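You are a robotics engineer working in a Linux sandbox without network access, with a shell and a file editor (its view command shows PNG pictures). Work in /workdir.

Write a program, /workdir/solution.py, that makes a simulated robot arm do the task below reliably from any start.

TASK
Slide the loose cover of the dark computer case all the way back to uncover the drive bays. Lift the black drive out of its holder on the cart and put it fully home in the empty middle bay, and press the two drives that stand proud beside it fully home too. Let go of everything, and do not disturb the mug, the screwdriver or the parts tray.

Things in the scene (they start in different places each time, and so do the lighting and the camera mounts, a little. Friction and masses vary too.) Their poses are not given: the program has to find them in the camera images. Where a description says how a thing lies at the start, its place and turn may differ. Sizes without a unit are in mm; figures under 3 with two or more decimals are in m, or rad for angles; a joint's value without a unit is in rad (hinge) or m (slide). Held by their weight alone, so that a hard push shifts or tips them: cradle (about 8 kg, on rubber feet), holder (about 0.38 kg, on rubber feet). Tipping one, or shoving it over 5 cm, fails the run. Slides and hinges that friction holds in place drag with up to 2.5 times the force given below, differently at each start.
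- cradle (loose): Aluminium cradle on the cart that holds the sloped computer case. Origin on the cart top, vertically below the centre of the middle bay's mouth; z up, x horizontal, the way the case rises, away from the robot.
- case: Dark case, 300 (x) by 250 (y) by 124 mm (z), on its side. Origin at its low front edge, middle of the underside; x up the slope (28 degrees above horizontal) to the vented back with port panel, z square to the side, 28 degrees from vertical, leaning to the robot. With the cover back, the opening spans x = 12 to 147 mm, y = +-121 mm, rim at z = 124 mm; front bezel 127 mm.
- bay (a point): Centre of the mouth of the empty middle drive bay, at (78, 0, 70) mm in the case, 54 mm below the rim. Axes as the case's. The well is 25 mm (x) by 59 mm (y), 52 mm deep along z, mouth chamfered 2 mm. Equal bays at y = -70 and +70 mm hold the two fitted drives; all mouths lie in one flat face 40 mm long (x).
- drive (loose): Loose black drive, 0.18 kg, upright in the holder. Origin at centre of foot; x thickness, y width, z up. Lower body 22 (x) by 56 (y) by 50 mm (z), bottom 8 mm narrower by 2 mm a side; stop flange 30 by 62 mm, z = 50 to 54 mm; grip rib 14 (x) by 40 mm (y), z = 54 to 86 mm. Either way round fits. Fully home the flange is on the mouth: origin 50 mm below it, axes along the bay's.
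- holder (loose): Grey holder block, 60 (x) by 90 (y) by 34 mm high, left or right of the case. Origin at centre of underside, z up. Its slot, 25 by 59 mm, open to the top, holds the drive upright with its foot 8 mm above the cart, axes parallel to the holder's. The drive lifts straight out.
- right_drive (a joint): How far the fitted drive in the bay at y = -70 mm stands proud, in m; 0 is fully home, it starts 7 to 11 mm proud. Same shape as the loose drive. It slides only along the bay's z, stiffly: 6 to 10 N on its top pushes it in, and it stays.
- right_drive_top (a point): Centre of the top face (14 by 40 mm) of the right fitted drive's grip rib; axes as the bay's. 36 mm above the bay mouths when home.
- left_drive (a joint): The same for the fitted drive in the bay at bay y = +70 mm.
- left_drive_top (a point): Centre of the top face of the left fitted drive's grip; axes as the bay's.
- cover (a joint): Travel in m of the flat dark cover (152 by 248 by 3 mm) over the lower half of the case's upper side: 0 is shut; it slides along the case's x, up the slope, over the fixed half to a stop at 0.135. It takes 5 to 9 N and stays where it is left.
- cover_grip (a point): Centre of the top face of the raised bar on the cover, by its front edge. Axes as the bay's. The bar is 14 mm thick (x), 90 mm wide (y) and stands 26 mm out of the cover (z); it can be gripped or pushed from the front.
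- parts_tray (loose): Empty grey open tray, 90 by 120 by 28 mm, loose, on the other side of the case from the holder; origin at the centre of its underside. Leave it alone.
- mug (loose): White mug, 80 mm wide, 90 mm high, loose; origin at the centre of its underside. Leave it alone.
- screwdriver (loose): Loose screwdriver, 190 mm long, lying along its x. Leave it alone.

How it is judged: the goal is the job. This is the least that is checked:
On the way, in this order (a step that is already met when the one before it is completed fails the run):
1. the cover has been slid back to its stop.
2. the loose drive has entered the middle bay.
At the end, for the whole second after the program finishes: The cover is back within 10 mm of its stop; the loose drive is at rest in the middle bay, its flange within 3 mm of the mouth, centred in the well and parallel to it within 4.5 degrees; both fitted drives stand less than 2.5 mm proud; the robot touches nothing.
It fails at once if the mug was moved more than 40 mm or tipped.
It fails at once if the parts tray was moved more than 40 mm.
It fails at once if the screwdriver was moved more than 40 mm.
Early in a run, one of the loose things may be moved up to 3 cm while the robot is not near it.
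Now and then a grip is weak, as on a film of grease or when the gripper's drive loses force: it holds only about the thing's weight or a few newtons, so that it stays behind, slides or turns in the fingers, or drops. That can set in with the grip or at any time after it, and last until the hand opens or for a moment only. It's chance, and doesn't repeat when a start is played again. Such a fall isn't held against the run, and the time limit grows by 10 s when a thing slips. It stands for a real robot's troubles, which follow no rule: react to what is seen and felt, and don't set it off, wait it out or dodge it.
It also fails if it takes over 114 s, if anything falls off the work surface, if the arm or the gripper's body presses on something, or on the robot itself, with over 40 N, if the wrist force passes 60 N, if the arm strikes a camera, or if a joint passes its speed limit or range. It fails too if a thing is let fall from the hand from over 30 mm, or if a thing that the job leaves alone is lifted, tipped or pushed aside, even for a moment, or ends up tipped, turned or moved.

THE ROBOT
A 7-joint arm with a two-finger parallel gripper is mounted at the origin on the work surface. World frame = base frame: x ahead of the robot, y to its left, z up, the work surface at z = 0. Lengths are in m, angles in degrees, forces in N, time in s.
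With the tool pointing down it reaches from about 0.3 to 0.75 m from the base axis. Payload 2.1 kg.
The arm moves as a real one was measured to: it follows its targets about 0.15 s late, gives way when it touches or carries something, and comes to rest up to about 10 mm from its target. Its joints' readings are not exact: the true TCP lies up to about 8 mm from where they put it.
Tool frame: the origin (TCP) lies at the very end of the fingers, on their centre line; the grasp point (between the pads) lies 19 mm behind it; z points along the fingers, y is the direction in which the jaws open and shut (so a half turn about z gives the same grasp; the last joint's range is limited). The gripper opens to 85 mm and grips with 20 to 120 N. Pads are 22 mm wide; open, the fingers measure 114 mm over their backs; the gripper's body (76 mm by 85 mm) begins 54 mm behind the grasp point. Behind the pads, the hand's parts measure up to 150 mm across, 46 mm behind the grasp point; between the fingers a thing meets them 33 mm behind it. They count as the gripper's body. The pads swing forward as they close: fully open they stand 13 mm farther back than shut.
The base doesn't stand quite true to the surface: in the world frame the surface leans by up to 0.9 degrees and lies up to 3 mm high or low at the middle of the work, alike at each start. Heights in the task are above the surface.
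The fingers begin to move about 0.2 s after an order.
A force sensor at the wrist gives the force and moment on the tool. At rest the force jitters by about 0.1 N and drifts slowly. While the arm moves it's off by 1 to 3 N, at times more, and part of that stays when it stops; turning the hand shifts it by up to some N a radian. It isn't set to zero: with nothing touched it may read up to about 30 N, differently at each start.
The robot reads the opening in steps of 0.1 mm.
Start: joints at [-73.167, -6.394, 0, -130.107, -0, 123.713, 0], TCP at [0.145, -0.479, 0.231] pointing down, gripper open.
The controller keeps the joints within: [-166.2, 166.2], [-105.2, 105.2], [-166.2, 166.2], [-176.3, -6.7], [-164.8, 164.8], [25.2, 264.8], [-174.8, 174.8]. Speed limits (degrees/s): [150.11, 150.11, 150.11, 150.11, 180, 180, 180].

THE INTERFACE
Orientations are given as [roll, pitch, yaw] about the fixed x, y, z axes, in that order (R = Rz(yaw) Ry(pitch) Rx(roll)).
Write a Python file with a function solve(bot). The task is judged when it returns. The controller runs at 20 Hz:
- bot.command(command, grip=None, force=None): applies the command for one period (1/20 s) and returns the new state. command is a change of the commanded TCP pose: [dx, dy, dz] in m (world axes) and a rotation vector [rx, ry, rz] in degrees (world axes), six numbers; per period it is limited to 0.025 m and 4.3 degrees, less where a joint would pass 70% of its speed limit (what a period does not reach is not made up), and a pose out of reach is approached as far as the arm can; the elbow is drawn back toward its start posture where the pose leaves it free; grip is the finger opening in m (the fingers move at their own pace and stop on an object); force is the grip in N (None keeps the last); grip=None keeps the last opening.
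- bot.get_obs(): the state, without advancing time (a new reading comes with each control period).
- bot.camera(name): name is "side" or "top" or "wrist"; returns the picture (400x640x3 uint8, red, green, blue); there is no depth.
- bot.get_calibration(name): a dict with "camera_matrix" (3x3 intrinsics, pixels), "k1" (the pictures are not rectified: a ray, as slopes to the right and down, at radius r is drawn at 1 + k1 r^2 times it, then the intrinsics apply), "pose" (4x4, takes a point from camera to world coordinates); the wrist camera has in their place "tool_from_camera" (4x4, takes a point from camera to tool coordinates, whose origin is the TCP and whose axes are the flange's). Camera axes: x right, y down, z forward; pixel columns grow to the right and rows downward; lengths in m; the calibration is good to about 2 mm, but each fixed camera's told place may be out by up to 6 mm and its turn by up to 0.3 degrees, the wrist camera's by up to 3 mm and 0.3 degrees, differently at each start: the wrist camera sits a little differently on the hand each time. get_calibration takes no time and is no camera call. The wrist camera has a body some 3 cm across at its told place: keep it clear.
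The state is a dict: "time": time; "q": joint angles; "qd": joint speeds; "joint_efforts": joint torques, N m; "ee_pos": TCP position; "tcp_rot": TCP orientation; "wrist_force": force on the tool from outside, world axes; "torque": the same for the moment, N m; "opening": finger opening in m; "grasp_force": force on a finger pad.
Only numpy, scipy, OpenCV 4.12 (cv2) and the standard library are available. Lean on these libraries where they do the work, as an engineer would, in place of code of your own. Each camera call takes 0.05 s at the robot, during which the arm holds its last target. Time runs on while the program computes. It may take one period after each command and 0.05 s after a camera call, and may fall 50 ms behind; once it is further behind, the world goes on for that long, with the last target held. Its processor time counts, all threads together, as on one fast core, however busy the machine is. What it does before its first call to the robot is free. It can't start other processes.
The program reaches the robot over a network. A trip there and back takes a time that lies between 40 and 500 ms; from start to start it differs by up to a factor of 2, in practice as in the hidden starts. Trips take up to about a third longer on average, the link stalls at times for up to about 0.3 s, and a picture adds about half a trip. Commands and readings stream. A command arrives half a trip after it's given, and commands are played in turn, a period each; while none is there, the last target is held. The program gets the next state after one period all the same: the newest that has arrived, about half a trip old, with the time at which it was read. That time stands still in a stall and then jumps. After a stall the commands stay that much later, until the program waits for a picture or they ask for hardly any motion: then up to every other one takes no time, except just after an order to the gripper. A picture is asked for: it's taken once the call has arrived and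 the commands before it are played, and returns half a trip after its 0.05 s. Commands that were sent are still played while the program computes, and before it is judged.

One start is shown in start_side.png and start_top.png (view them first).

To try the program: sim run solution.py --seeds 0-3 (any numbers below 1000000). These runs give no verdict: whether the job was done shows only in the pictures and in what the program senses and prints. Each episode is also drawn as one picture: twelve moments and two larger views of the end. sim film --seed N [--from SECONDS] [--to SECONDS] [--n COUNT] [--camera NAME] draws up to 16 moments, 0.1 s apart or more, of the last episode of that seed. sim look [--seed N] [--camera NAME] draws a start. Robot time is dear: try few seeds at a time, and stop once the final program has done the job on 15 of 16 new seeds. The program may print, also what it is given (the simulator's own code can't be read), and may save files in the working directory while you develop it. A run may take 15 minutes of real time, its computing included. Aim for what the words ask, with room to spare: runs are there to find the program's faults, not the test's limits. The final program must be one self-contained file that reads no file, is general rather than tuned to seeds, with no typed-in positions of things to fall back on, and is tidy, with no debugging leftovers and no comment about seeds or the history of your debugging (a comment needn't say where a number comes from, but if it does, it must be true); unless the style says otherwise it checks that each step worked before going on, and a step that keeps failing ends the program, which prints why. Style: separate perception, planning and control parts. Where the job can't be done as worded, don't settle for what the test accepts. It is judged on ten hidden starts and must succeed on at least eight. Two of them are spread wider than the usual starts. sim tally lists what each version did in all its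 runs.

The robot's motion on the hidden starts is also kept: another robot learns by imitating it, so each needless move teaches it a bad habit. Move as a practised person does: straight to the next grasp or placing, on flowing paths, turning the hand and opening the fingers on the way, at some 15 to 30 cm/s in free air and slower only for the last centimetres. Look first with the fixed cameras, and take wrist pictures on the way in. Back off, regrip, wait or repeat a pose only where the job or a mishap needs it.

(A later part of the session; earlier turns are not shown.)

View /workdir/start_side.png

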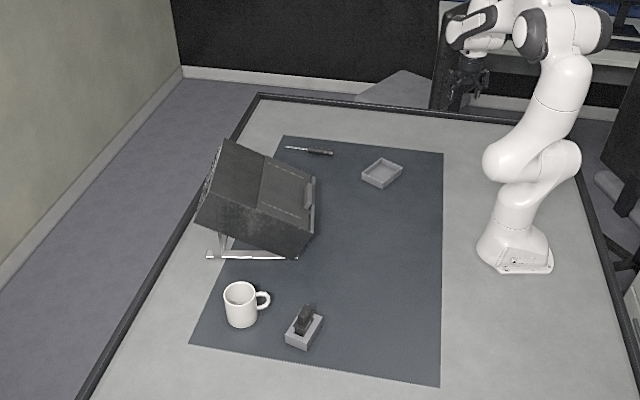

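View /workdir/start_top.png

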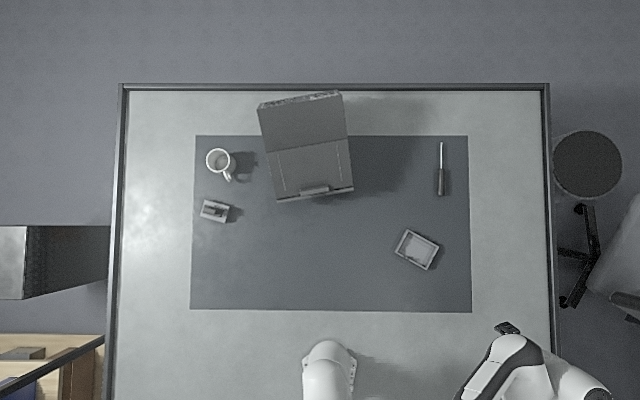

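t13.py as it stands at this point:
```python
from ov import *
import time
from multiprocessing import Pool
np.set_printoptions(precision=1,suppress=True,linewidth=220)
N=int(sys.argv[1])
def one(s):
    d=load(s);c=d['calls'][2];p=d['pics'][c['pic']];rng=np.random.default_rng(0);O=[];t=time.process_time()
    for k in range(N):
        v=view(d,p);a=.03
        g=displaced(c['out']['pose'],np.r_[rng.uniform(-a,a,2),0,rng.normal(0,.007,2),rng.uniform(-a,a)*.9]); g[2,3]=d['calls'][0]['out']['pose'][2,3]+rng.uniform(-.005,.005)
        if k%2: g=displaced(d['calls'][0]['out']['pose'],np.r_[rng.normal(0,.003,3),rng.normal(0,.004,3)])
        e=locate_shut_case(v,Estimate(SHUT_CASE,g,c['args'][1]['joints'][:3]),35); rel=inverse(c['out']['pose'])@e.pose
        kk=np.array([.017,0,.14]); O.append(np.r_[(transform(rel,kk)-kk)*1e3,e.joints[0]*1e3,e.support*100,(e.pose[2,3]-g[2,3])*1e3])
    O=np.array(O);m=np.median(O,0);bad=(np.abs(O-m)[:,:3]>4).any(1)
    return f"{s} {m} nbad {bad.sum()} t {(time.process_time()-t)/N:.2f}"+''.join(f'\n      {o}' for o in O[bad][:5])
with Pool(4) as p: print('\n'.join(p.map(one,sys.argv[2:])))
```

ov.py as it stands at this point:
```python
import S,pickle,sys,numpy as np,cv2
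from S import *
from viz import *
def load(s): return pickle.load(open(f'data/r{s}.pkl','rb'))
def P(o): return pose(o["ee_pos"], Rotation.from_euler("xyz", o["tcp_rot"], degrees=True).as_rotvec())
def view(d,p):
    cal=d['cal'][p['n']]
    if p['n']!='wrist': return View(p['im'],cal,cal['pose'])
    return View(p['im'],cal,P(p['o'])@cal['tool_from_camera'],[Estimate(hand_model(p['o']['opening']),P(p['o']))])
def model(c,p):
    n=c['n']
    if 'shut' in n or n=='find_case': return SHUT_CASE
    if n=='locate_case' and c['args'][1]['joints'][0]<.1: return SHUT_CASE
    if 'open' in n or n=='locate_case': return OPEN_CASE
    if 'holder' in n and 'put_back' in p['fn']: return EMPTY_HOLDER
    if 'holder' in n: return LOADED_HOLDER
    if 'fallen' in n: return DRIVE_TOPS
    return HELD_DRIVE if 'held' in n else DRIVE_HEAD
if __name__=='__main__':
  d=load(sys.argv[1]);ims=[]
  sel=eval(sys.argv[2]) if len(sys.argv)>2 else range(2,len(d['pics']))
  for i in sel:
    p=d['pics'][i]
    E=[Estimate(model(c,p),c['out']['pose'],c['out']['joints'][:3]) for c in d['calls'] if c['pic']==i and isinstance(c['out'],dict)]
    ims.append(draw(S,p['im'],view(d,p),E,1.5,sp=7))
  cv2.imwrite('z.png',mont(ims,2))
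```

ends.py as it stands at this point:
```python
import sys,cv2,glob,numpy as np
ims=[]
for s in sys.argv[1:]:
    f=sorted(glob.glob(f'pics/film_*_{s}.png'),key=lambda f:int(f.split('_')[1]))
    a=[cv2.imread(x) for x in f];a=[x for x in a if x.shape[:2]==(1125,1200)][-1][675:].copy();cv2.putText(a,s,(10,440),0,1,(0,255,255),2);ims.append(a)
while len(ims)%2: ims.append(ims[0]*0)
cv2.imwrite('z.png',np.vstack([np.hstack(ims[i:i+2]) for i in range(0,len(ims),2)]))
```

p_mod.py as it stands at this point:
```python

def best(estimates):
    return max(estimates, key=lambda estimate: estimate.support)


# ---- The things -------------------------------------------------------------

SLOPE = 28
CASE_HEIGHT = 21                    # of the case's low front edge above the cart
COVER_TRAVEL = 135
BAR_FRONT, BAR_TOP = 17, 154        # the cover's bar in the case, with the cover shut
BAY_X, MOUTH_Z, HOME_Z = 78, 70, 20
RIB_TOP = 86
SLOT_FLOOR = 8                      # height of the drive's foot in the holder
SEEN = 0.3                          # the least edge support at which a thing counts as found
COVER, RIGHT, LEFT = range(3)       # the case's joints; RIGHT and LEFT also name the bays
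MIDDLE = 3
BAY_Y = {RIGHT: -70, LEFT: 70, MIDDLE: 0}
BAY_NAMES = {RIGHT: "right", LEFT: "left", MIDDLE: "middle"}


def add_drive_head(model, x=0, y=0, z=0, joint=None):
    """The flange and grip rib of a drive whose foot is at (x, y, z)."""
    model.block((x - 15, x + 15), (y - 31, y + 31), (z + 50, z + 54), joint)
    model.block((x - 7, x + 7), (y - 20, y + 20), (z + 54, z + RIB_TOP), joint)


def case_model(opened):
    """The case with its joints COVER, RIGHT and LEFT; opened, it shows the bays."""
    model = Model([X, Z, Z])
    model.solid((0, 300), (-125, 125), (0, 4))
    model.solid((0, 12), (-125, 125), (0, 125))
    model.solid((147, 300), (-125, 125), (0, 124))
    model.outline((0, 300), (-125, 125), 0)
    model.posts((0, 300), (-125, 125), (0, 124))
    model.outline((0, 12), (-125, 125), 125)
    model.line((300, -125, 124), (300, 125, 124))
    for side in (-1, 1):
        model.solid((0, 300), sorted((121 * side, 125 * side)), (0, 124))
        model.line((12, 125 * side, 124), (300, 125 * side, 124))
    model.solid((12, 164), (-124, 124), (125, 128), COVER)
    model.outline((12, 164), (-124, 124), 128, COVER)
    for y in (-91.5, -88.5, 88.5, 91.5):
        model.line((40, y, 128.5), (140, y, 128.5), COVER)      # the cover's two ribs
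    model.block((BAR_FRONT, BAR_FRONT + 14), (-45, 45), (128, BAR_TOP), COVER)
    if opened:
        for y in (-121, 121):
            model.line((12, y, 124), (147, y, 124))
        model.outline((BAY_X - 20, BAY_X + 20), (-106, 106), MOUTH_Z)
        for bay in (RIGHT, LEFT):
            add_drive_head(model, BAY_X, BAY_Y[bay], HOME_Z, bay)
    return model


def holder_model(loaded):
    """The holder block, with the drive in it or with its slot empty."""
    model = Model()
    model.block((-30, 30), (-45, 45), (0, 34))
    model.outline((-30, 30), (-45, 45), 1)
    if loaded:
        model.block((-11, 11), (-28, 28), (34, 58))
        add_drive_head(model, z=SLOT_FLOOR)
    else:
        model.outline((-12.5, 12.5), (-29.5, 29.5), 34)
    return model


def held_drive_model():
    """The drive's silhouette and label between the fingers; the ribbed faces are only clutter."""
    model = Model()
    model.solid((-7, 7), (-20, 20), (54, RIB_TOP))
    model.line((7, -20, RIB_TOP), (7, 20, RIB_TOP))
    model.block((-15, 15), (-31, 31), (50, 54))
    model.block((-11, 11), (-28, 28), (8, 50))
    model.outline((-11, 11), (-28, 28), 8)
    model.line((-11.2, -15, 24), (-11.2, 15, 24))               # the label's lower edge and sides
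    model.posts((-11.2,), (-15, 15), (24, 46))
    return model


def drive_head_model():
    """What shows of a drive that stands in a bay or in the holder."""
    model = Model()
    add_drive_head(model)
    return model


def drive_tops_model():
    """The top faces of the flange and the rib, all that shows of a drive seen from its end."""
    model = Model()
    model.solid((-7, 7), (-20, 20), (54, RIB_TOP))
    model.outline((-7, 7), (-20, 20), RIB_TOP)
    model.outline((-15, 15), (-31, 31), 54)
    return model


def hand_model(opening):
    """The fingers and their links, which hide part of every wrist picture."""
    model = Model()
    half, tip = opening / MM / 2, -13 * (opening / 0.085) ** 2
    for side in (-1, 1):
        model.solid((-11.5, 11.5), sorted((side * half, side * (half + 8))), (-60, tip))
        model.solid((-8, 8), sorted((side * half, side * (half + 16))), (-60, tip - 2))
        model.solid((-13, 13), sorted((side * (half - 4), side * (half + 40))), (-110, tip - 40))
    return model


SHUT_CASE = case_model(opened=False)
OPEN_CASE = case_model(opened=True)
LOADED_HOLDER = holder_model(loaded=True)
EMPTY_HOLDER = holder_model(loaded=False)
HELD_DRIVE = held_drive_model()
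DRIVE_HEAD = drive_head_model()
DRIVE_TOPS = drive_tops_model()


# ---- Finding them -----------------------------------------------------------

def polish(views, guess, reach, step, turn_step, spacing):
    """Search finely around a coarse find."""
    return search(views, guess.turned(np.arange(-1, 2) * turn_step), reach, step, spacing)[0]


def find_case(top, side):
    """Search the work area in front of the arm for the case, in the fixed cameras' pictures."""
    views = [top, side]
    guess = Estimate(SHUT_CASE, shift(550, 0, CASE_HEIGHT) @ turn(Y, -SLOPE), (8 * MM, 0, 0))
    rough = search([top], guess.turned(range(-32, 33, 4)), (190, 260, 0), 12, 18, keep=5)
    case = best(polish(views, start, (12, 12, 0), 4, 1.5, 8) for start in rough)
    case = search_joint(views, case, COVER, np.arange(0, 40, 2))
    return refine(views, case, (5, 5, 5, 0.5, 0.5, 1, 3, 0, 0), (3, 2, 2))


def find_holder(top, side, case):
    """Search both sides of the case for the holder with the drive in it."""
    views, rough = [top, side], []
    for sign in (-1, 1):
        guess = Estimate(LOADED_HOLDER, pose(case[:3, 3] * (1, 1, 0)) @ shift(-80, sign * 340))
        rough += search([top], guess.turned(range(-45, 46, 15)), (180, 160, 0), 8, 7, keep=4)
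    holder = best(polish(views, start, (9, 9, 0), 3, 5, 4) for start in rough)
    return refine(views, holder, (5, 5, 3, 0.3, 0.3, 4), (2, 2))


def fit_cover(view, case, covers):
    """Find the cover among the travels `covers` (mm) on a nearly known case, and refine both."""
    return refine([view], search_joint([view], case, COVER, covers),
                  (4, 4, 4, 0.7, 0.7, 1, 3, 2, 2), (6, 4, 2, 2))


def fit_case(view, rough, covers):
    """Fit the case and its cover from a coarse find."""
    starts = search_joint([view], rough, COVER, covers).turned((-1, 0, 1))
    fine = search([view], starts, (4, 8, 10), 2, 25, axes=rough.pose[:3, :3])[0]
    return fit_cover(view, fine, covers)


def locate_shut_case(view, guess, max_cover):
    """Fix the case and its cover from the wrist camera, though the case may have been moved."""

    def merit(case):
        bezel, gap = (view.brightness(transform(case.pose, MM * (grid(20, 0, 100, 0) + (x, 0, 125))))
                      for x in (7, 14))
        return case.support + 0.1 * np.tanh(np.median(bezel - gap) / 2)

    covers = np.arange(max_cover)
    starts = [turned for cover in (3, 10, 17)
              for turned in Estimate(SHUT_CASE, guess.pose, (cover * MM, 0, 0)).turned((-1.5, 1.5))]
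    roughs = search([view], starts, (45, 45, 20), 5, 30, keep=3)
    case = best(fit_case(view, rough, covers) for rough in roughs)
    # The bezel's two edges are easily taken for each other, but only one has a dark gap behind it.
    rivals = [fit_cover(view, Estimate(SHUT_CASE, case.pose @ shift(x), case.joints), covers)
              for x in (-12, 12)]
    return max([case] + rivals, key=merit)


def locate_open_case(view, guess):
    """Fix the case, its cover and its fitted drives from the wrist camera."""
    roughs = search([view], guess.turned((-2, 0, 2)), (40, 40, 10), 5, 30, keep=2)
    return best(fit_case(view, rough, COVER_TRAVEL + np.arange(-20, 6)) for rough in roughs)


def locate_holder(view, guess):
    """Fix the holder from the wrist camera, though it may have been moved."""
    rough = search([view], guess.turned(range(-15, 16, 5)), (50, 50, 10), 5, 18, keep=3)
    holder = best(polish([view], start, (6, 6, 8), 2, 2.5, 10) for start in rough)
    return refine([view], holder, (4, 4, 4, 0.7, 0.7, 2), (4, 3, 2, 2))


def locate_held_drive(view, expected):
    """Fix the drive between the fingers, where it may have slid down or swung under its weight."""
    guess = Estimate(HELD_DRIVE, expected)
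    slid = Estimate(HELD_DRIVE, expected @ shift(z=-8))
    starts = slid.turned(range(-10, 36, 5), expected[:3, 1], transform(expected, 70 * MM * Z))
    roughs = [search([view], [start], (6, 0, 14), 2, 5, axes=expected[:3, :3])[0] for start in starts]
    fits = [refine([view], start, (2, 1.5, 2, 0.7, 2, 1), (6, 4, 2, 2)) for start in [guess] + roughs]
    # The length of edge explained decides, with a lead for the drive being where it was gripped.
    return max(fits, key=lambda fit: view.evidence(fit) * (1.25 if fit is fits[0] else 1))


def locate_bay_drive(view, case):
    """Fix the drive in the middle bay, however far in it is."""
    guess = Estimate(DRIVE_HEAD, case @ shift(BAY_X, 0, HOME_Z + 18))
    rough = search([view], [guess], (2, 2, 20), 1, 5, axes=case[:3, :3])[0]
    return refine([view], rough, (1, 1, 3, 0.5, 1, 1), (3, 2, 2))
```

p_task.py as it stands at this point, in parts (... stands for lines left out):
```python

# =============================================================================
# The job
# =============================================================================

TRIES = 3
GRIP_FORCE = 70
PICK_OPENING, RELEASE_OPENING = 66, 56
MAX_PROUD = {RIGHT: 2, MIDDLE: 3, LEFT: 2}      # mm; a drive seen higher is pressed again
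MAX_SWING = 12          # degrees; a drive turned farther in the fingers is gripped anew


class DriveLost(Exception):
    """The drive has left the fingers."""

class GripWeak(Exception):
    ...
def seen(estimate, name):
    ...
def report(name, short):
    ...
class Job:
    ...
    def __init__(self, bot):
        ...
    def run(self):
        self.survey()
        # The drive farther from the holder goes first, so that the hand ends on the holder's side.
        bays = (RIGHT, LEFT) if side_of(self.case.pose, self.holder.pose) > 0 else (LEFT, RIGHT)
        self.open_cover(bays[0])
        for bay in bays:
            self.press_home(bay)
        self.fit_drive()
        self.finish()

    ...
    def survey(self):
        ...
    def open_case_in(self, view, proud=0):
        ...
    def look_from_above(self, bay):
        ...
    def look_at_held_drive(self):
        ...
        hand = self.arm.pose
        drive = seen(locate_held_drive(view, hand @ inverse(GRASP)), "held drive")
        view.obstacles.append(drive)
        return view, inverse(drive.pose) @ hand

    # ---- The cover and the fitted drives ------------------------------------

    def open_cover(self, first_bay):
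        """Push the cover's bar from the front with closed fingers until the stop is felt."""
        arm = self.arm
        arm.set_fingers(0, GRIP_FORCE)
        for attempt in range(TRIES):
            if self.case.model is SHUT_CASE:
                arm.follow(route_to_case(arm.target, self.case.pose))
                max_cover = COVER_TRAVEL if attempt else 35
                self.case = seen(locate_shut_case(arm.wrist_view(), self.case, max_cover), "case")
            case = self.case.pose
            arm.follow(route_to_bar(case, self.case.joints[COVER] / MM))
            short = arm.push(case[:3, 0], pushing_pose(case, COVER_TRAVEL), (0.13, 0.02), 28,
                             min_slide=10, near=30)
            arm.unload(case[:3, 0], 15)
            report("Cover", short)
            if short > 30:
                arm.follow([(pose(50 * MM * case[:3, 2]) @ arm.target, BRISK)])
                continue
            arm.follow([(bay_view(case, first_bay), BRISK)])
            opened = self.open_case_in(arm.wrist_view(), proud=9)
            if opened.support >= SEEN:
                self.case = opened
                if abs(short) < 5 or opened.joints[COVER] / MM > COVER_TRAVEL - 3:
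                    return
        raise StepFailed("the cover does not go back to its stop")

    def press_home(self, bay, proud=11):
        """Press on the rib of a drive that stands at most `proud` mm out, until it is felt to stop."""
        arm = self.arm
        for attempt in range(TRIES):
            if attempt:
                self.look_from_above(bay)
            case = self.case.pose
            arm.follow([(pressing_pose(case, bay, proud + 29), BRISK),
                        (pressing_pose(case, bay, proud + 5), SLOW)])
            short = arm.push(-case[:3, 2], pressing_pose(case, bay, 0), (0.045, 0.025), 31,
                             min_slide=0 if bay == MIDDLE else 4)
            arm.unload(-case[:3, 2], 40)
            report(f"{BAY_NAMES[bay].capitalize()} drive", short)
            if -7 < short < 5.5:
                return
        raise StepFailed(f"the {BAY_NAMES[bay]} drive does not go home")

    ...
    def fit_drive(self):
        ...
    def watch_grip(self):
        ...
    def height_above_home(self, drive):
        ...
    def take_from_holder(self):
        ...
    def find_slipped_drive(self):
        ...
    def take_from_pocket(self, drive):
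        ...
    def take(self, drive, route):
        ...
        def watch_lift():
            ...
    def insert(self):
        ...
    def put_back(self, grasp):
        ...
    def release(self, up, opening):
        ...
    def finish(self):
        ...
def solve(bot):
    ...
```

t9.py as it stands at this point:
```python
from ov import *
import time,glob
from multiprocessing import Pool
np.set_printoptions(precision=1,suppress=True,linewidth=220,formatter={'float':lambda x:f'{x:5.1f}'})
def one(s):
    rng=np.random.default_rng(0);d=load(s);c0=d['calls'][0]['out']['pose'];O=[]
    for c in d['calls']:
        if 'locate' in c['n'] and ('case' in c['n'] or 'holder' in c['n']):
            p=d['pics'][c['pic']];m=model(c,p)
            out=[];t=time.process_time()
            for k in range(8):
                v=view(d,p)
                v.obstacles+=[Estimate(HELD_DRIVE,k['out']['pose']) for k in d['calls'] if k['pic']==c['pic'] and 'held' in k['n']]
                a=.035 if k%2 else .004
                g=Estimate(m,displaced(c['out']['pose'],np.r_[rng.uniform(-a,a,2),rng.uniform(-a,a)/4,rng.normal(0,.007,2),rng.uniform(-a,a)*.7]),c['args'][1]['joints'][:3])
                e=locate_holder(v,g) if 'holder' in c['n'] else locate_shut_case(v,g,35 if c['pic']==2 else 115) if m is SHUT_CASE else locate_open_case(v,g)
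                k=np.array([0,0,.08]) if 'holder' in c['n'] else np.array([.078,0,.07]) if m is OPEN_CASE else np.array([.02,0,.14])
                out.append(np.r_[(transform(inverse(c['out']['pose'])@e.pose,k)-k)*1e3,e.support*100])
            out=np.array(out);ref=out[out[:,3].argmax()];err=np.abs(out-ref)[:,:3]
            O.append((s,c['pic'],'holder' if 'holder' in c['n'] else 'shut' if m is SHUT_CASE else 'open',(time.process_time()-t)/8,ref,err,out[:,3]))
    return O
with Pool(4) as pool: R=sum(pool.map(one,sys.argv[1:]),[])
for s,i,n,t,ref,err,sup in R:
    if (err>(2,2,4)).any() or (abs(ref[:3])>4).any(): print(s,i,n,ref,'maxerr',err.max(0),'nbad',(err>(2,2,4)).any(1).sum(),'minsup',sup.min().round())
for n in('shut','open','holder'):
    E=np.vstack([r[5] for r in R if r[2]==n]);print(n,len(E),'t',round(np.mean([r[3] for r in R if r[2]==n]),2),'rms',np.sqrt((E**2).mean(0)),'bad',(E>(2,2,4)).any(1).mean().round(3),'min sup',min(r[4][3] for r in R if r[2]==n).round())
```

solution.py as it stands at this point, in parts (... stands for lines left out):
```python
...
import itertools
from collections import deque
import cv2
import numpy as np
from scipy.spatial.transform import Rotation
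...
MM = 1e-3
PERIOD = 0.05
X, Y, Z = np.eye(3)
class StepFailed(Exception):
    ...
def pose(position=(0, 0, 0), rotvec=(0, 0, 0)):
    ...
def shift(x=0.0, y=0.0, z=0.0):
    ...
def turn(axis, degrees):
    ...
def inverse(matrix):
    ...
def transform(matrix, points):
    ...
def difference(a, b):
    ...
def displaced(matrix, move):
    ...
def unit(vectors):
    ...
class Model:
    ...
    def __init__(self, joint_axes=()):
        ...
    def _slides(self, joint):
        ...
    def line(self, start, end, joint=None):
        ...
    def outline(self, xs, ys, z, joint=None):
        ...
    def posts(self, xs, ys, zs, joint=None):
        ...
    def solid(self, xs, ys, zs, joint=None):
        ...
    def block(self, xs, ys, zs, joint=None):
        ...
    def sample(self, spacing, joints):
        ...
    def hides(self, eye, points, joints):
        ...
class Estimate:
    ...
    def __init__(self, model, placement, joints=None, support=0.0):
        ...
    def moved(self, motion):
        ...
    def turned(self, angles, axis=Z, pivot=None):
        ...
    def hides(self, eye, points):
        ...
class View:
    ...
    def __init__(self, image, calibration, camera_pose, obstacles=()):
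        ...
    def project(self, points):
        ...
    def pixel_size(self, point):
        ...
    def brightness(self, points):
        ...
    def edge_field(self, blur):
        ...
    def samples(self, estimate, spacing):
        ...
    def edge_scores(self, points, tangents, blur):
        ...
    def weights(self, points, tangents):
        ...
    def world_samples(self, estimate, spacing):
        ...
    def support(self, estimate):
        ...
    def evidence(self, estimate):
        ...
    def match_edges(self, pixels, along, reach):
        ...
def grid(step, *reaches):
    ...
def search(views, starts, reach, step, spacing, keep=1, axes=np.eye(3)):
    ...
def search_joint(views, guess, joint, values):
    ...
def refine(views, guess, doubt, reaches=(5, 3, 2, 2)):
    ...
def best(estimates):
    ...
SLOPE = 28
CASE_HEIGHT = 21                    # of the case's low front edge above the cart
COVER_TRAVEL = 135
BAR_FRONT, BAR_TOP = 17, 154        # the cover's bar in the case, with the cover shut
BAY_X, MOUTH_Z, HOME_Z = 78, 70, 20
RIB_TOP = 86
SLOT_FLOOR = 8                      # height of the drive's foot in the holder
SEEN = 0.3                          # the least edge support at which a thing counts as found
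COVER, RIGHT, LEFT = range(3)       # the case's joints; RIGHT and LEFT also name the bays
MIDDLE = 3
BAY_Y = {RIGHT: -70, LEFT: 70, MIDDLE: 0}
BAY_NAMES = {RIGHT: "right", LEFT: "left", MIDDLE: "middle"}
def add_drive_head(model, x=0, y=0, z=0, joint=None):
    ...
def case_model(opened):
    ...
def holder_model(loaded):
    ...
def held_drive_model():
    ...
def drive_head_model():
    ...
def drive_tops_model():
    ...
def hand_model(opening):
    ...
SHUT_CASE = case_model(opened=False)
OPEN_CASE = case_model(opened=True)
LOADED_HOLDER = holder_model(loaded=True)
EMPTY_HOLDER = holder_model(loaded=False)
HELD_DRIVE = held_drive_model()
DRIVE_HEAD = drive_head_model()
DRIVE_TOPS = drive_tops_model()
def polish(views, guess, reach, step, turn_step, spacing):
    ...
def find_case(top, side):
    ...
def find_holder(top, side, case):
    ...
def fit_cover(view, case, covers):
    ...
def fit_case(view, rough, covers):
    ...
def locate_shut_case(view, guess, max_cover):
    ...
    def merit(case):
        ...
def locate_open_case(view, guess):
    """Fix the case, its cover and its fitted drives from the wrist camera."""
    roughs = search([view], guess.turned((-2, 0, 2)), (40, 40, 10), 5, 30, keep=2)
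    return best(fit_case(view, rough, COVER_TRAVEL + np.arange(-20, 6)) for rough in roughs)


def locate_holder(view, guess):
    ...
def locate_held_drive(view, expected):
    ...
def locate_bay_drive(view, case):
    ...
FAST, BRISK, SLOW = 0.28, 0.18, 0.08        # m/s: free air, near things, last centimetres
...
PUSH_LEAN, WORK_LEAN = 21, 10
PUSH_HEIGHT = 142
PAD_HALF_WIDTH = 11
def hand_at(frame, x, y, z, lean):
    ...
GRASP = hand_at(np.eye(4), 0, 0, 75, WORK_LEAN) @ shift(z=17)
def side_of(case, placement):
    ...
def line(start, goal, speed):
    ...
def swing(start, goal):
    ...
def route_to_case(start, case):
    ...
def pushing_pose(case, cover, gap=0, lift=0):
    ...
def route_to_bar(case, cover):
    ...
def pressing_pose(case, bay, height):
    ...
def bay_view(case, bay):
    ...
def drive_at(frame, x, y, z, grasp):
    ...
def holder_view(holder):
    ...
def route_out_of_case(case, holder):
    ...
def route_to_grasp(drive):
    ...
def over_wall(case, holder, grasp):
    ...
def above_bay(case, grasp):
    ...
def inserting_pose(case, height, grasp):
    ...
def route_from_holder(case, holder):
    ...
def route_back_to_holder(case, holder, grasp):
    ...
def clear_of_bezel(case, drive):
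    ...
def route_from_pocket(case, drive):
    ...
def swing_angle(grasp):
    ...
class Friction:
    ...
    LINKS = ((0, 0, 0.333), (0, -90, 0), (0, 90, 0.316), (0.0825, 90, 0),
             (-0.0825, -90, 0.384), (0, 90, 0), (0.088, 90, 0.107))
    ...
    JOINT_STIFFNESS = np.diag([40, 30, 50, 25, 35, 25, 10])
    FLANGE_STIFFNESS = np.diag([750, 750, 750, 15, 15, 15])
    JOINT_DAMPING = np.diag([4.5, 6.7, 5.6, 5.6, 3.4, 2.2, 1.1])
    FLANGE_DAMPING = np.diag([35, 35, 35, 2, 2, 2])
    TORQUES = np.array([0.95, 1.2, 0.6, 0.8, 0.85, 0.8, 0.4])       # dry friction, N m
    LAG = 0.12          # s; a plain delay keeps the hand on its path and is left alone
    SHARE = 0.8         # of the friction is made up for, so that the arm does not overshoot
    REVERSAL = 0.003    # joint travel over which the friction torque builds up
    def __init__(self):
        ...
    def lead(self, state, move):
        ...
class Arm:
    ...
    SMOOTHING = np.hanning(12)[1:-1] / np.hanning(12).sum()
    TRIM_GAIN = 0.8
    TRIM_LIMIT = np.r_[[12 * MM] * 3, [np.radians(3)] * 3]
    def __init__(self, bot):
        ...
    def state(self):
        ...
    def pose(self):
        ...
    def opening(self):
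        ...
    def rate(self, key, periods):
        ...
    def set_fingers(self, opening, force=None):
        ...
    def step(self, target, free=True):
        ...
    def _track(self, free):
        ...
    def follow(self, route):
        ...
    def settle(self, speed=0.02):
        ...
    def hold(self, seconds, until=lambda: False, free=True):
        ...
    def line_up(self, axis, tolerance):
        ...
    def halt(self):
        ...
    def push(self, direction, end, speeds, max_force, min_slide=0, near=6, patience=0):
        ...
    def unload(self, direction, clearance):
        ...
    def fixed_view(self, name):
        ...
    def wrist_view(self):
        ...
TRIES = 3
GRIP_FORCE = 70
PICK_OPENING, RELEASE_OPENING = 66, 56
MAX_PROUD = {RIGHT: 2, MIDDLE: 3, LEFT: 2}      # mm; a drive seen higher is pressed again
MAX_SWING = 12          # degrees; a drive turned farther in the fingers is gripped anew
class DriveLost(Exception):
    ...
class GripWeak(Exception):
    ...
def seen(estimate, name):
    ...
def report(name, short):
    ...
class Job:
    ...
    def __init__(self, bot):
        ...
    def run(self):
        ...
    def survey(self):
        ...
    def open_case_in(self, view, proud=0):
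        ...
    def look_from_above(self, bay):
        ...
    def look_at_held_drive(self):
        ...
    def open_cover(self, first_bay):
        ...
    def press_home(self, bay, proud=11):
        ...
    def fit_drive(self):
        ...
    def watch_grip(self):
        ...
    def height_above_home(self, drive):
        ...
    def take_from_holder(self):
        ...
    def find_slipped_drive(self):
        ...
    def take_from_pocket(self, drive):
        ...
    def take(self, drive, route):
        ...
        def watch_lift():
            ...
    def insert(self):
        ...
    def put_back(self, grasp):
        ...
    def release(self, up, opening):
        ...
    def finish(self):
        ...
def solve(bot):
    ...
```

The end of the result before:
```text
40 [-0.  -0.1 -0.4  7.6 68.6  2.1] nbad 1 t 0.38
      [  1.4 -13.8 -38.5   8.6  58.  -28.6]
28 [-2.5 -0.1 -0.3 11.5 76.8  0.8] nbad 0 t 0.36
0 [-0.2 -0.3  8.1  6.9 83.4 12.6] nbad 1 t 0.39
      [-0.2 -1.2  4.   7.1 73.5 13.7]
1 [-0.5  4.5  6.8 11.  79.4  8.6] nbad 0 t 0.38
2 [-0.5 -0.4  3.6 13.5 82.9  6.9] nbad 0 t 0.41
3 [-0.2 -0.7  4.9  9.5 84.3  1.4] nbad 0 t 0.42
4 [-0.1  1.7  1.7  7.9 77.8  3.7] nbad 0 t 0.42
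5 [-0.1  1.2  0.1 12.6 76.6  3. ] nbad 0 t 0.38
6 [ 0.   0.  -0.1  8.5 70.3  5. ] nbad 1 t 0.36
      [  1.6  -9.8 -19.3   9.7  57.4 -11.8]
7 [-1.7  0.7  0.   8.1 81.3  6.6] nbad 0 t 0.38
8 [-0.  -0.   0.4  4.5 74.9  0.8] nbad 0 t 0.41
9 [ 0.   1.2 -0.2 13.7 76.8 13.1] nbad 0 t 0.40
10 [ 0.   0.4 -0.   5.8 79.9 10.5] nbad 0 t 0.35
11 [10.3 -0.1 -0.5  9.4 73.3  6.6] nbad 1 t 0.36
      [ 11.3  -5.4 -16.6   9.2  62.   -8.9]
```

```bash
cd /workdir; python3 - <<'E'
def sub(f,a,b,n=1):
    s=open(f).read(); assert s.count(a)==n,(f,a,s.count(a)); open(f,'w').write(s.replace(a,b))
m,t='p_mod.py','p_task.py'
sub(m,'''def locate_shut_case(view, guess, max_cover):
    """Fix the case and its cover from the wrist camera, though the case may have been moved."""
''','''def locate_shut_case(view, guess, pushed):
    """Fix the case and its cover from the wrist camera; if `pushed`, both may have moved far."""
''')
sub(m,"    covers = np.arange(max_cover)\n","    covers, reach = (np.arange(COVER_TRAVEL), 75) if pushed else (np.arange(35), 45)\n")
sub(m,'''    roughs = search([view], starts, (45, 45, 20), 5, 30, keep=3)
    case = best(fit_case(view, rough, covers) for rough in roughs)
''','''    roughs = search([view], starts, (reach, reach, 15), 5, 30, keep=2)
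    case = best(fit_case(view, rough, covers) for rough in roughs)
    # The coarse search can mistake the case's width in the picture, and with it its distance.
    nearer = search([view], [case], (0, 21, 42), 3, 8, axes=case.pose[:3, :3])[0]
    case = best([case, fit_case(view, nearer, covers)])
''')
s=open(m).read().replace("nearer","rescaled");open(m,'w').write(s)
sub(t,'''        arm = self.arm
        arm.set_fingers(0, GRIP_FORCE)
        for attempt in range(TRIES):
            if self.case.model is SHUT_CASE:
                arm.follow(route_to_case(arm.target, self.case.pose))
                max_cover = COVER_TRAVEL if attempt else 35
                self.case = seen(locate_shut_case(arm.wrist_view(), self.case, max_cover), "case")
''','''        arm, surveyed = self.arm, self.case
        arm.set_fingers(0, GRIP_FORCE)
        for attempt, max_force in enumerate(COVER_FORCES):
            if self.case.model is SHUT_CASE:
                arm.follow(route_to_case(arm.target, surveyed.pose))
                self.case = seen(locate_shut_case(arm.wrist_view(), surveyed, attempt > 0), "case")
''')
sub(t,"(0.13, 0.02), 28,","(0.13, 0.02), max_force,")
sub(t,"GRIP_FORCE = 70\n","GRIP_FORCE = 70\nCOVER_FORCES = (22, 25, 28)                     # N at each try; about 27 N shifts the cradle\n")
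E
cat p_head.py p_per.py p_mod.py p_plan.py p_ctl.py p_task.py > S.py; sed -i 's/\[:3\]),35)/[:3]),False)/' t13.py; python3 t13.py 100 40 28 $(seq 0 11)
python3 - <<'E'
import sys; sys.path.insert(0,'/workdir')
from ov import *
for s in [40,28,909,908,906,903,902]+list(range(12)):
    d=load(s);C=d['calls'][2]['out']['pose'];L=[l for l in d['log'] if 'open_cover' in l['fn'] and l['fn'][1]=='push']
    F=np.array([(L[0]['o']['wrist_force']-l['o']['wrist_force'])@C[:3,0] for l in L]);print(s,round(np.median(F[F>3]),1),round(F.max(),1),end=' | ')
E
```

```text
40 [-0.1 -0.1 -0.4  7.6 69.3  2.7] nbad 0 t 0.36
28 [-2.5 -0.1 -0.4 11.5 77.1  1. ] nbad 0 t 0.36
0 [-0.3 -0.2  8.   6.9 83.5 13. ] nbad 0 t 0.37
1 [-0.5  4.7  6.8 11.  79.9  9. ] nbad 0 t 0.37
2 [-0.5 -0.4  3.7 13.5 82.9  7.3] nbad 0 t 0.39
3 [-0.2 -0.7  5.   9.5 84.3  1.8] nbad 0 t 0.38
4 [-0.1  1.8  1.7  7.9 77.8  4.3] nbad 0 t 0.35
5 [-0.1  1.4  0.  12.7 78.9  3.6] nbad 0 t 0.33
6 [-0.   0.1 -0.   8.5 70.9  5.2] nbad 2 t 0.30
      [ 1.2 -0.2 -6.5  8.8 59.2  0.1]
      [  2.1 -10.3 -23.6  10.   58.7 -11.3]
7 [-1.7  0.7  0.   8.1 81.3  6.9] nbad 0 t 0.33
8 [-0.  -0.  -0.1  4.5 75.5  0.8] nbad 0 t 0.35
9 [ 0.   1.3 -0.2 13.7 77.  13.4] nbad 1 t 0.37
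      [  1.8  21.3 -37.1  -0.1  58.8 -14.4]
10 [ 0.   0.5 -0.   5.8 80.  10.9] nbad 0 t 0.32
11 [10.2 -0.1 -0.7  9.4 73.6  6.9] nbad 2 t 0.30
      [ 11.4  -8.  -23.    9.6  63.3 -10.8]
      [ 10.2 -11.2 -35.4  10.5  69.7 -24.4]
40 9.9 13.5 | 28 10.7 13.8 | 909 8.1 11.7 | 908 11.9 15.1 | 906 10.2 13.4 | 903 10.7 13.8 | 902 12.2 15.4 | 0 12.0 19.8 | 1 11.4 23.7 | 2 12.1 20.8 | 3 9.4 19.2 | 4 10.7 21.9 | 5 12.5 15.9 | 6 7.9 11.1 | 7 12.7 26.6 | 8 10.6 21.1 | 9 8.5 18.1 | 10 7.8 11.3 | 11 11.3 14.2 |
```

```bash
cd /workdir; cat > t22.py <<'E'
from ov import *
np.set_printoptions(precision=1,suppress=True,linewidth=220)
for s in (6,9,11):
    d=load(s);c=d['calls'][2];p=d['pics'][c['pic']];rng=np.random.default_rng(0);v=view(d,p);log=[]
    fc=fit_case
    def w(v,r,cv):
        e=fc(v,r,cv);log.append((r,e));return e
    S.fit_case=w
    for k in range(100):
        a=.03;log.clear()
        g=displaced(c['out']['pose'],np.r_[rng.uniform(-a,a,2),0,rng.normal(0,.007,2),rng.uniform(-a,a)*.9]); g[2,3]=d['calls'][0]['out']['pose'][2,3]+rng.uniform(-.005,.005)
        if k%2: g=displaced(d['calls'][0]['out']['pose'],np.r_[rng.normal(0,.003,3),rng.normal(0,.004,3)])
        e=locate_shut_case(v,Estimate(SHUT_CASE,g,c['args'][1]['joints'][:3]),False)
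        kk=np.array([.017,0,.14])
        def f(e):
            rel=inverse(c['out']['pose'])@e.pose;return np.r_[(transform(rel,kk)-kk)*1e3,np.degrees(difference(rel,np.eye(4))[3:]),e.joints[0]*1e3,e.support*100]
        if f(e)[2]<-5:
            print(s,k,'guess',f(Estimate(SHUT_CASE,g)))
            for r,e in log: print('    ',f(r),'->',f(e))
E
python3 t22.py
```

```text
6 80 guess [  9.    5.3 -12.7   0.    0.1   1.7   0.    0. ]
     [ 9.7  1.2 -1.7 -0.7  0.2  0.4 10.  51.7] -> [10.5  0.3 -3.1 -1.8  1.2 -0.1 -1.4 68.2]
     [ 11.6  -8.  -20.1  -0.7   0.2   0.4   3.   44.7] -> [ 13.   -1.7 -10.1  -2.5   1.1  -0.3  -3.   70.1]
     [ 13.   -1.7 -10.1  -2.5   1.1  -0.3  -3.   65.4] -> [13.  -0.3 -7.7 -3.1  2.1 -0.4 -3.1 73.1]
6 91 guess [-29.7   3.5   7.    1.2   0.5   0.2   0.    0. ]
     [-12.    0.8  -2.7   0.5   0.6  -1.2   3.   38. ] -> [-11.5  -0.5   0.4   0.5   0.8  -0.    1.4  46.3]
     [  3.3 -12.6 -28.5   0.5   0.6  -1.2  10.   33.3] -> [  2.1 -10.3 -23.6   0.4   0.6   0.   10.   58.7]
     [  2.1 -10.3 -23.6   0.4   0.6   0.   10.   56.9] -> [  1.2  -5.  -13.   -0.4   0.4   0.    9.3  56.8]
9 78 guess [ 15.5   9.6 -29.2   0.3  -0.5   0.9   0.    0. ]
     [  0.5  -7.4 -21.3  -0.4  -0.5  -0.4  17.   46. ] -> [  0.4  -9.2 -24.1  -0.5   0.2   0.   15.8  57.3]
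     [  0.6  22.  -38.2  -0.4  -0.5  -0.4  17.   44.7] -> [  1.8  21.3 -37.1   0.4   0.6   0.2  -0.1  58.8]
     [  1.8  21.3 -37.1   0.4   0.6   0.2  -0.1  54.8] -> [  2.4  24.  -41.3   0.2   1.1  -0.   -0.4  57.8]
11 77 guess [ 11.1 -33.5 -12.    1.    0.9   0.2   0.    0. ]
     [-0.3  0.5  0.4  0.3  0.9 -1.1 10.  44.2] -> [-1.5 -0.2  0.1  0.1  0.1  0.  21.4 60.5]
     [ 11.2  -5.7 -23.2   0.3   0.9  -1.1  10.   40.4] -> [ 11.3  -7.8 -22.    0.4   1.6  -0.    9.5  62.7]
     [ 11.  -10.8 -31.    0.4   1.6  -0.    9.5  58.8] -> [ 11.4  -8.  -23.    0.    2.1  -0.    9.6  63.3]
11 79 guess [ 11.7 -27.7  -8.    0.9   0.5   0.7   0.    0. ]
     [10.4 -1.8 -1.3  0.2  0.5 -0.6 10.  48.2] -> [10.4 -0.1 -0.1  0.1 -0.2  0.   9.3 69.4]
     [ 10.1  -4.8 -24.    0.2   0.5  -0.6  10.   43.8] -> [ 10.2 -11.2 -35.4   0.1  -0.1  -0.   10.5  69.7]
     [ 10.2 -11.2 -35.4   0.1  -0.1  -0.   10.5  61.8] -> [ 10.2 -10.8 -35.4  -0.3  -0.3  -0.1  10.4  69.1]
```

```bash
cd /workdir; python3 - <<'E'
s=open('p_mod.py').read()
a=s.index("def locate_shut_case"); b=s.index("def locate_open_case")
s=s[:a]+'''def locate_shut_case(view, surveyed, pushed):
    """Fix the case and its cover from the wrist camera; if `pushed`, both may have moved far."""
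    expected = shift(z=WRIST_RISE) @ surveyed.pose
    covers, reach = (np.arange(COVER_TRAVEL), 75) if pushed else (np.arange(35), 45)

    def merit(case):
        """Edge support, plus a dark gap behind the bezel, less any change of height on the cart."""
        bezel, gap = (view.brightness(transform(case.pose, MM * (grid(20, 0, 100, 0) + (x, 0, 125))))
                      for x in (7, 14))
        rise = (case.pose[2, 3] - expected[2, 3]) / MM
        return case.support + 0.1 * np.tanh(np.median(bezel - gap) / 2) - (rise / 50) ** 2

    starts = [turned for cover in (3, 10, 17)
              for turned in Estimate(SHUT_CASE, expected, (cover * MM, 0, 0)).turned((-1.5, 1.5))]
    roughs = search([view], starts, (reach, reach, 15), 5, 30, keep=2)
    case = max((fit_case(view, rough, covers) for rough in roughs), key=merit)
    # The coarse search can mistake the case's width in the picture, and with it its distance.
    level = case.pose @ shift(z=(expected[2, 3] - case.pose[2, 3]) / MM / case.pose[2, 2])
    level = Estimate(SHUT_CASE, level, case.joints)
    rescaled = search([view], [level], (0, 24, 14), 2, 8, axes=level.pose[:3, :3])[0]
    case = max(case, fit_case(view, rescaled, covers), key=merit)
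    # It can also take the bezel's two edges for each other.
    rivals = [fit_cover(view, Estimate(SHUT_CASE, case.pose @ shift(x), case.joints), covers)
              for x in (-12, 12)]
    return max([case] + rivals, key=merit)


'''+s[b:]
s=s.replace("SEEN = 0.3 ","WRIST_RISE = 6                      # how much higher than the fixed cameras the wrist camera sees things\nSEEN = 0.3 ")
s=s.replace("# how much higher than the fixed cameras the wrist camera sees things","# things look about this much higher to the wrist camera")
open('p_mod.py','w').write(s)
E
cat p_head.py p_per.py p_mod.py p_plan.py p_ctl.py p_task.py > S.py; python3 t13.py 100 40 28 $(seq 0 11); python3 - <<'E'
import sys; sys.path.insert(0,'/workdir')
from ov import *
np.set_printoptions(precision=1,suppress=True)
d=load(909);c=d['calls'][3];v=view(d,d['pics'][c['pic']]);rng=np.random.default_rng(1)
for k in range(8):
    g=c['out']['pose'].copy();g[:2,3]+=rng.uniform(-.065,.065,2);g[2,3]=d['calls'][0]['out']['pose'][2,3]
    e=locate_shut_case(v,Estimate(SHUT_CASE,g),True);print(difference(e.pose,c['out']['pose'])[:3]*1e3,e.joints[0]*1e3,round(e.support,2))
E
```

```text
40 [-0.2 -0.1 -0.7  7.6 69.6  2.9] nbad 2 t 0.32
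      [ 3.9  0.5 -0.3  3.6 59.   8.6]
      [ 4.6  0.5 -0.5  2.7 59.2  7.9]
28 [-2.5 -0.1 -0.4 11.5 77.1  1. ] nbad 0 t 0.33
0 [-0.2 -0.3  8.1  6.9 83.5 13. ] nbad 0 t 0.35
1 [-0.5  4.7  6.8 11.  80.   9. ] nbad 0 t 0.34
2 [-0.2 -1.   3.9 13.4 82.2  6.9] nbad 0 t 0.33
3 [-0.2 -0.7  5.   9.5 84.2  1.7] nbad 0 t 0.34
4 [-0.1  1.8  1.7  7.9 77.8  4.3] nbad 0 t 0.32
5 [-0.1  1.4  0.  12.7 79.3  3.6] nbad 0 t 0.30
6 [-0.   0.2 -0.   8.5 70.9  5.4] nbad 0 t 0.29
7 [-1.7  0.6  0.   8.1 81.3  7.1] nbad 0 t 0.32
8 [-0.  -0.  -0.3  4.5 75.5  0.9] nbad 0 t 0.33
9 [ 0.   1.4 -0.2 13.7 76.9 13.4] nbad 1 t 0.34
      [ -0.4  -8.  -23.8   0.9  54.5   0.3]
10 [ 0.   0.5 -0.   5.8 80.1 10.9] nbad 0 t 0.30
11 [10.2 -0.  -0.7  9.4 73.6  6.9] nbad 0 t 0.30
[ 0.  -0.2 -0. ] 5.914635207004379 0.82
[ 0.  -0.1 -0. ] 5.937338707488106 0.82
[ 0.1 -0.1 -0.1] 5.941372406136429 0.82
[  6.3  -6.9 -11.2] 6.246821072495517 0.69
[ 0.  -0.3 -0. ] 5.901862929456671 0.82
[ 0.  -0.1  0. ] 5.927104921360673 0.82
[ 0.  -0.1 -0. ] 5.92551167255977 0.82
[-0.  -0.2  0. ] 5.908022275877909 0.82
```

```bash
cd /workdir; sed -i "s/for k in range(8):/for k in range(24):/; s/locate_shut_case(v,g,35 if c\['pic'\]==2 else 115)/locate_shut_case(v,g.moved(shift(z=-6)),c['pic']!=2)/; s#/8,ref#/24,ref#" t9.py; python3 t9.py 28 40 904 906 909 $(seq 0 11)
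```

```text
28 2 shut [ -2.5  -0.1  -0.4  77.7] maxerr [  2.5   0.3   0.9] nbad 3 minsup 72.0
40 5 open [  0.0  -0.1  -0.1  78.1] maxerr [ 14.2   0.1   0.6] nbad 1 minsup 50.0
906 4 holder [ -0.9   0.8   0.6  76.7] maxerr [  2.1   0.8   6.3] nbad 1 minsup 70.0
909 2 shut [ 29.6   4.8 -16.1  80.7] maxerr [  0.2   1.4   0.5] nbad 0 minsup 78.0
909 3 shut [ -0.0  -0.2   0.0  82.5] maxerr [  2.4   6.8  16.7] nbad 1 minsup 70.0
0 2 shut [ -0.3   0.4   8.3  85.1] maxerr [  0.1   0.9   0.4] nbad 0 minsup 83.0
0 3 open [ -0.7 -13.3   3.8  75.2] maxerr [  0.6   0.8   3.3] nbad 0 minsup 70.0
1 2 shut [ -0.4   5.1   6.8  81.3] maxerr [  1.9   1.9   5.9] nbad 1 minsup 68.0
1 3 open [ -0.5  -0.2   1.7  76.4] maxerr [  0.8   1.7   5.7] nbad 4 minsup 61.0
2 2 shut [  0.0  -1.2   4.4  85.3] maxerr [  0.5   0.9   1.1] nbad 0 minsup 81.0
4 4 holder [ -0.4   0.8   0.7  72.9] maxerr [  1.8   1.1   6.4] nbad 5 minsup 67.0
5 3 shut [  1.0  -0.2  -2.5  56.9] maxerr [  1.6   2.1   4.5] nbad 3 minsup 47.0
6 2 shut [ 10.3   0.1   0.7  77.0] maxerr [ 10.5   5.2  13.7] nbad 23 minsup 57.0
6 3 open [  0.0  -0.1  -0.1  74.8] maxerr [  1.0   1.1   5.1] nbad 1 minsup 65.0
6 5 open [  0.0   0.1   0.1  75.8] maxerr [  5.4   0.4   0.4] nbad 1 minsup 50.0
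9 3 open [ -0.2  -0.1   1.1  72.2] maxerr [  1.2   1.1   5.5] nbad 5 minsup 67.0
11 2 shut [ 10.4  -0.1  -0.6  75.8] maxerr [  0.4   1.1   1.2] nbad 0 minsup 72.0
11 3 open [  0.3   0.0  -1.2  79.1] maxerr [  0.6   0.3   4.0] nbad 1 minsup 70.0
shut 456 t 0.36 rms [  2.3   0.6   1.3] bad 0.068 min sup 57.0
open 1320 t 0.19 rms [  0.5   0.3   1.0] bad 0.01 min sup 68.0
holder 432 t 0.24 rms [  0.4   0.4   1.1] bad 0.014 min sup 68.0
```

```bash
cd /workdir; python3 - <<'E'
def sub(f,a,b,n=1):
    s=open(f).read(); assert s.count(a)==n,(f,a,s.count(a)); open(f,'w').write(s.replace(a,b))
sub('p_mod.py',"roughs = search([view], guess.turned((-2, 0, 2)), (40, 40, 10), 5, 30, keep=2)","roughs = [guess] + search([view], guess.turned((-2, 0, 2)), (40, 40, 10), 5, 30, keep=2)")
E
cat p_head.py p_per.py p_mod.py p_plan.py p_ctl.py p_task.py > solution.py; cp solution.py S.py; awk 'length>104{print FILENAME": "FNR": "length}' solution.py; md5sum solution.py; sim run solution.py --seeds 46-51 | grep -v drawn; python3 ends.py 46 47 48 49 50 51
```

View /workdir/z.png

```text
f1fa96c0eb706b98e1a059a6d64f12c0  solution.py
seed 46: ran (33.45 s, 1.38 s of it while the program computed)
  peaks (forces smoothed over 0.04 s; joint_speed as a share of its limit): {'wrist_N': 25.2, 'joint_speed': 0.34}
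  printed:
    Cover: stop felt -3.7 mm short of its end.
    Left drive: stop felt -0.2 mm short of its end.
    Right drive: stop felt -0.8 mm short of its end.
    Loose drive: stop felt +0.0 mm short of its end.
    Seen at the end: cover at 135 mm; drives -0.7, +2.4, -2.3 mm from home.
    Done: the cover is back and all three drives are home.
seed 47: ran (34.13 s, 1.59 s of it while the program computed)
  peaks (forces smoothed over 0.04 s; joint_speed as a share of its limit): {'wrist_N': 30.97, 'joint_speed': 0.33}
  printed:
    Cover: stop felt -19.5 mm short of its end.
    Left drive: stop felt +1.2 mm short of its end.
    Right drive: stop felt +1.1 mm short of its end.
    Loose drive: stop felt -0.3 mm short of its end.
    Seen at the end: cover at 134 mm; drives -0.2, +0.2, -0.0 mm from home.
    Done: the cover is back and all three drives are home.
seed 48: ran (4.61 s, 0.9 s of it while the program computed)
  peaks (forces smoothed over 0.04 s; joint_speed as a share of its limit): {'wrist_N': 0.06, 'joint_speed': 0.0}
  printed:
    Stopped: the fixed cameras do not show the case and the holder.
seed 49: ran (33.41 s, 1.45 s of it while the program computed)
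  peaks (forces smoothed over 0.04 s; joint_speed as a share of its limit): {'wrist_N': 29.48, 'joint_speed': 0.31}
  printed:
    Cover: stop felt -3.2 mm short of its end.
    Left drive: stop felt +2.4 mm short of its end.
    Right drive: stop felt -1.7 mm short of its end.
    Loose drive: stop felt -1.0 mm short of its end.
    Seen at the end: cover at 137 mm; drives -0.9, -3.0, -0.7 mm from home.
    Done: the cover is back and all three drives are home.
seed 50: ran (31.87 s, 1.08 s of it while the program computed)
  peaks (forces smoothed over 0.04 s; joint_speed as a share of its limit): {'wrist_N': 27.82, 'joint_speed': 0.37}
  printed:
    Cover: stop felt -1.8 mm short of its end.
    Left drive: stop felt -0.7 mm short of its end.
    Right drive: stop felt -2.3 mm short of its end.
    Loose drive: stop felt +0.3 mm short of its end.
    Seen at the end: cover at 136 mm; drives -1.1, -2.4, -0.8 mm from home.
    Done: the cover is back and all three drives are home.
seed 51: ran (32.18 s, 1.07 s of it while the program computed)
  peaks (forces smoothed over 0.04 s; joint_speed as a share of its limit): {'wrist_N': 28.74, 'joint_speed': 0.3}
  printed:
    Cover: stop felt -3.1 mm short of its end.
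    Right drive: stop felt +2.1 mm short of its end.
    Left drive: stop felt +5.1 mm short of its end.
    Loose drive: stop felt +0.6 mm short of its end.
    Seen at the end: cover at 136 mm; drives -0.7, -2.2, -0.9 mm from home.
    Done: the cover is back and all three drives are home.
6 run
Traceback (most recent call last):
  File "/workdir/ends.py", line 5, in <module>
    a=[cv2.imread(x) for x in f];a=[x for x in a if x.shape[:2]==(1125,1200)][-1][675:].copy();cv2.putText(a,s,(10,440),0,1,(0,255,255),2);ims.append(a)
                                   ~~~~~~~~~~~~~~~~~~~~~~~~~~~~~~~~~~~~~~~~~~^^^^
IndexError: list index out of range
```

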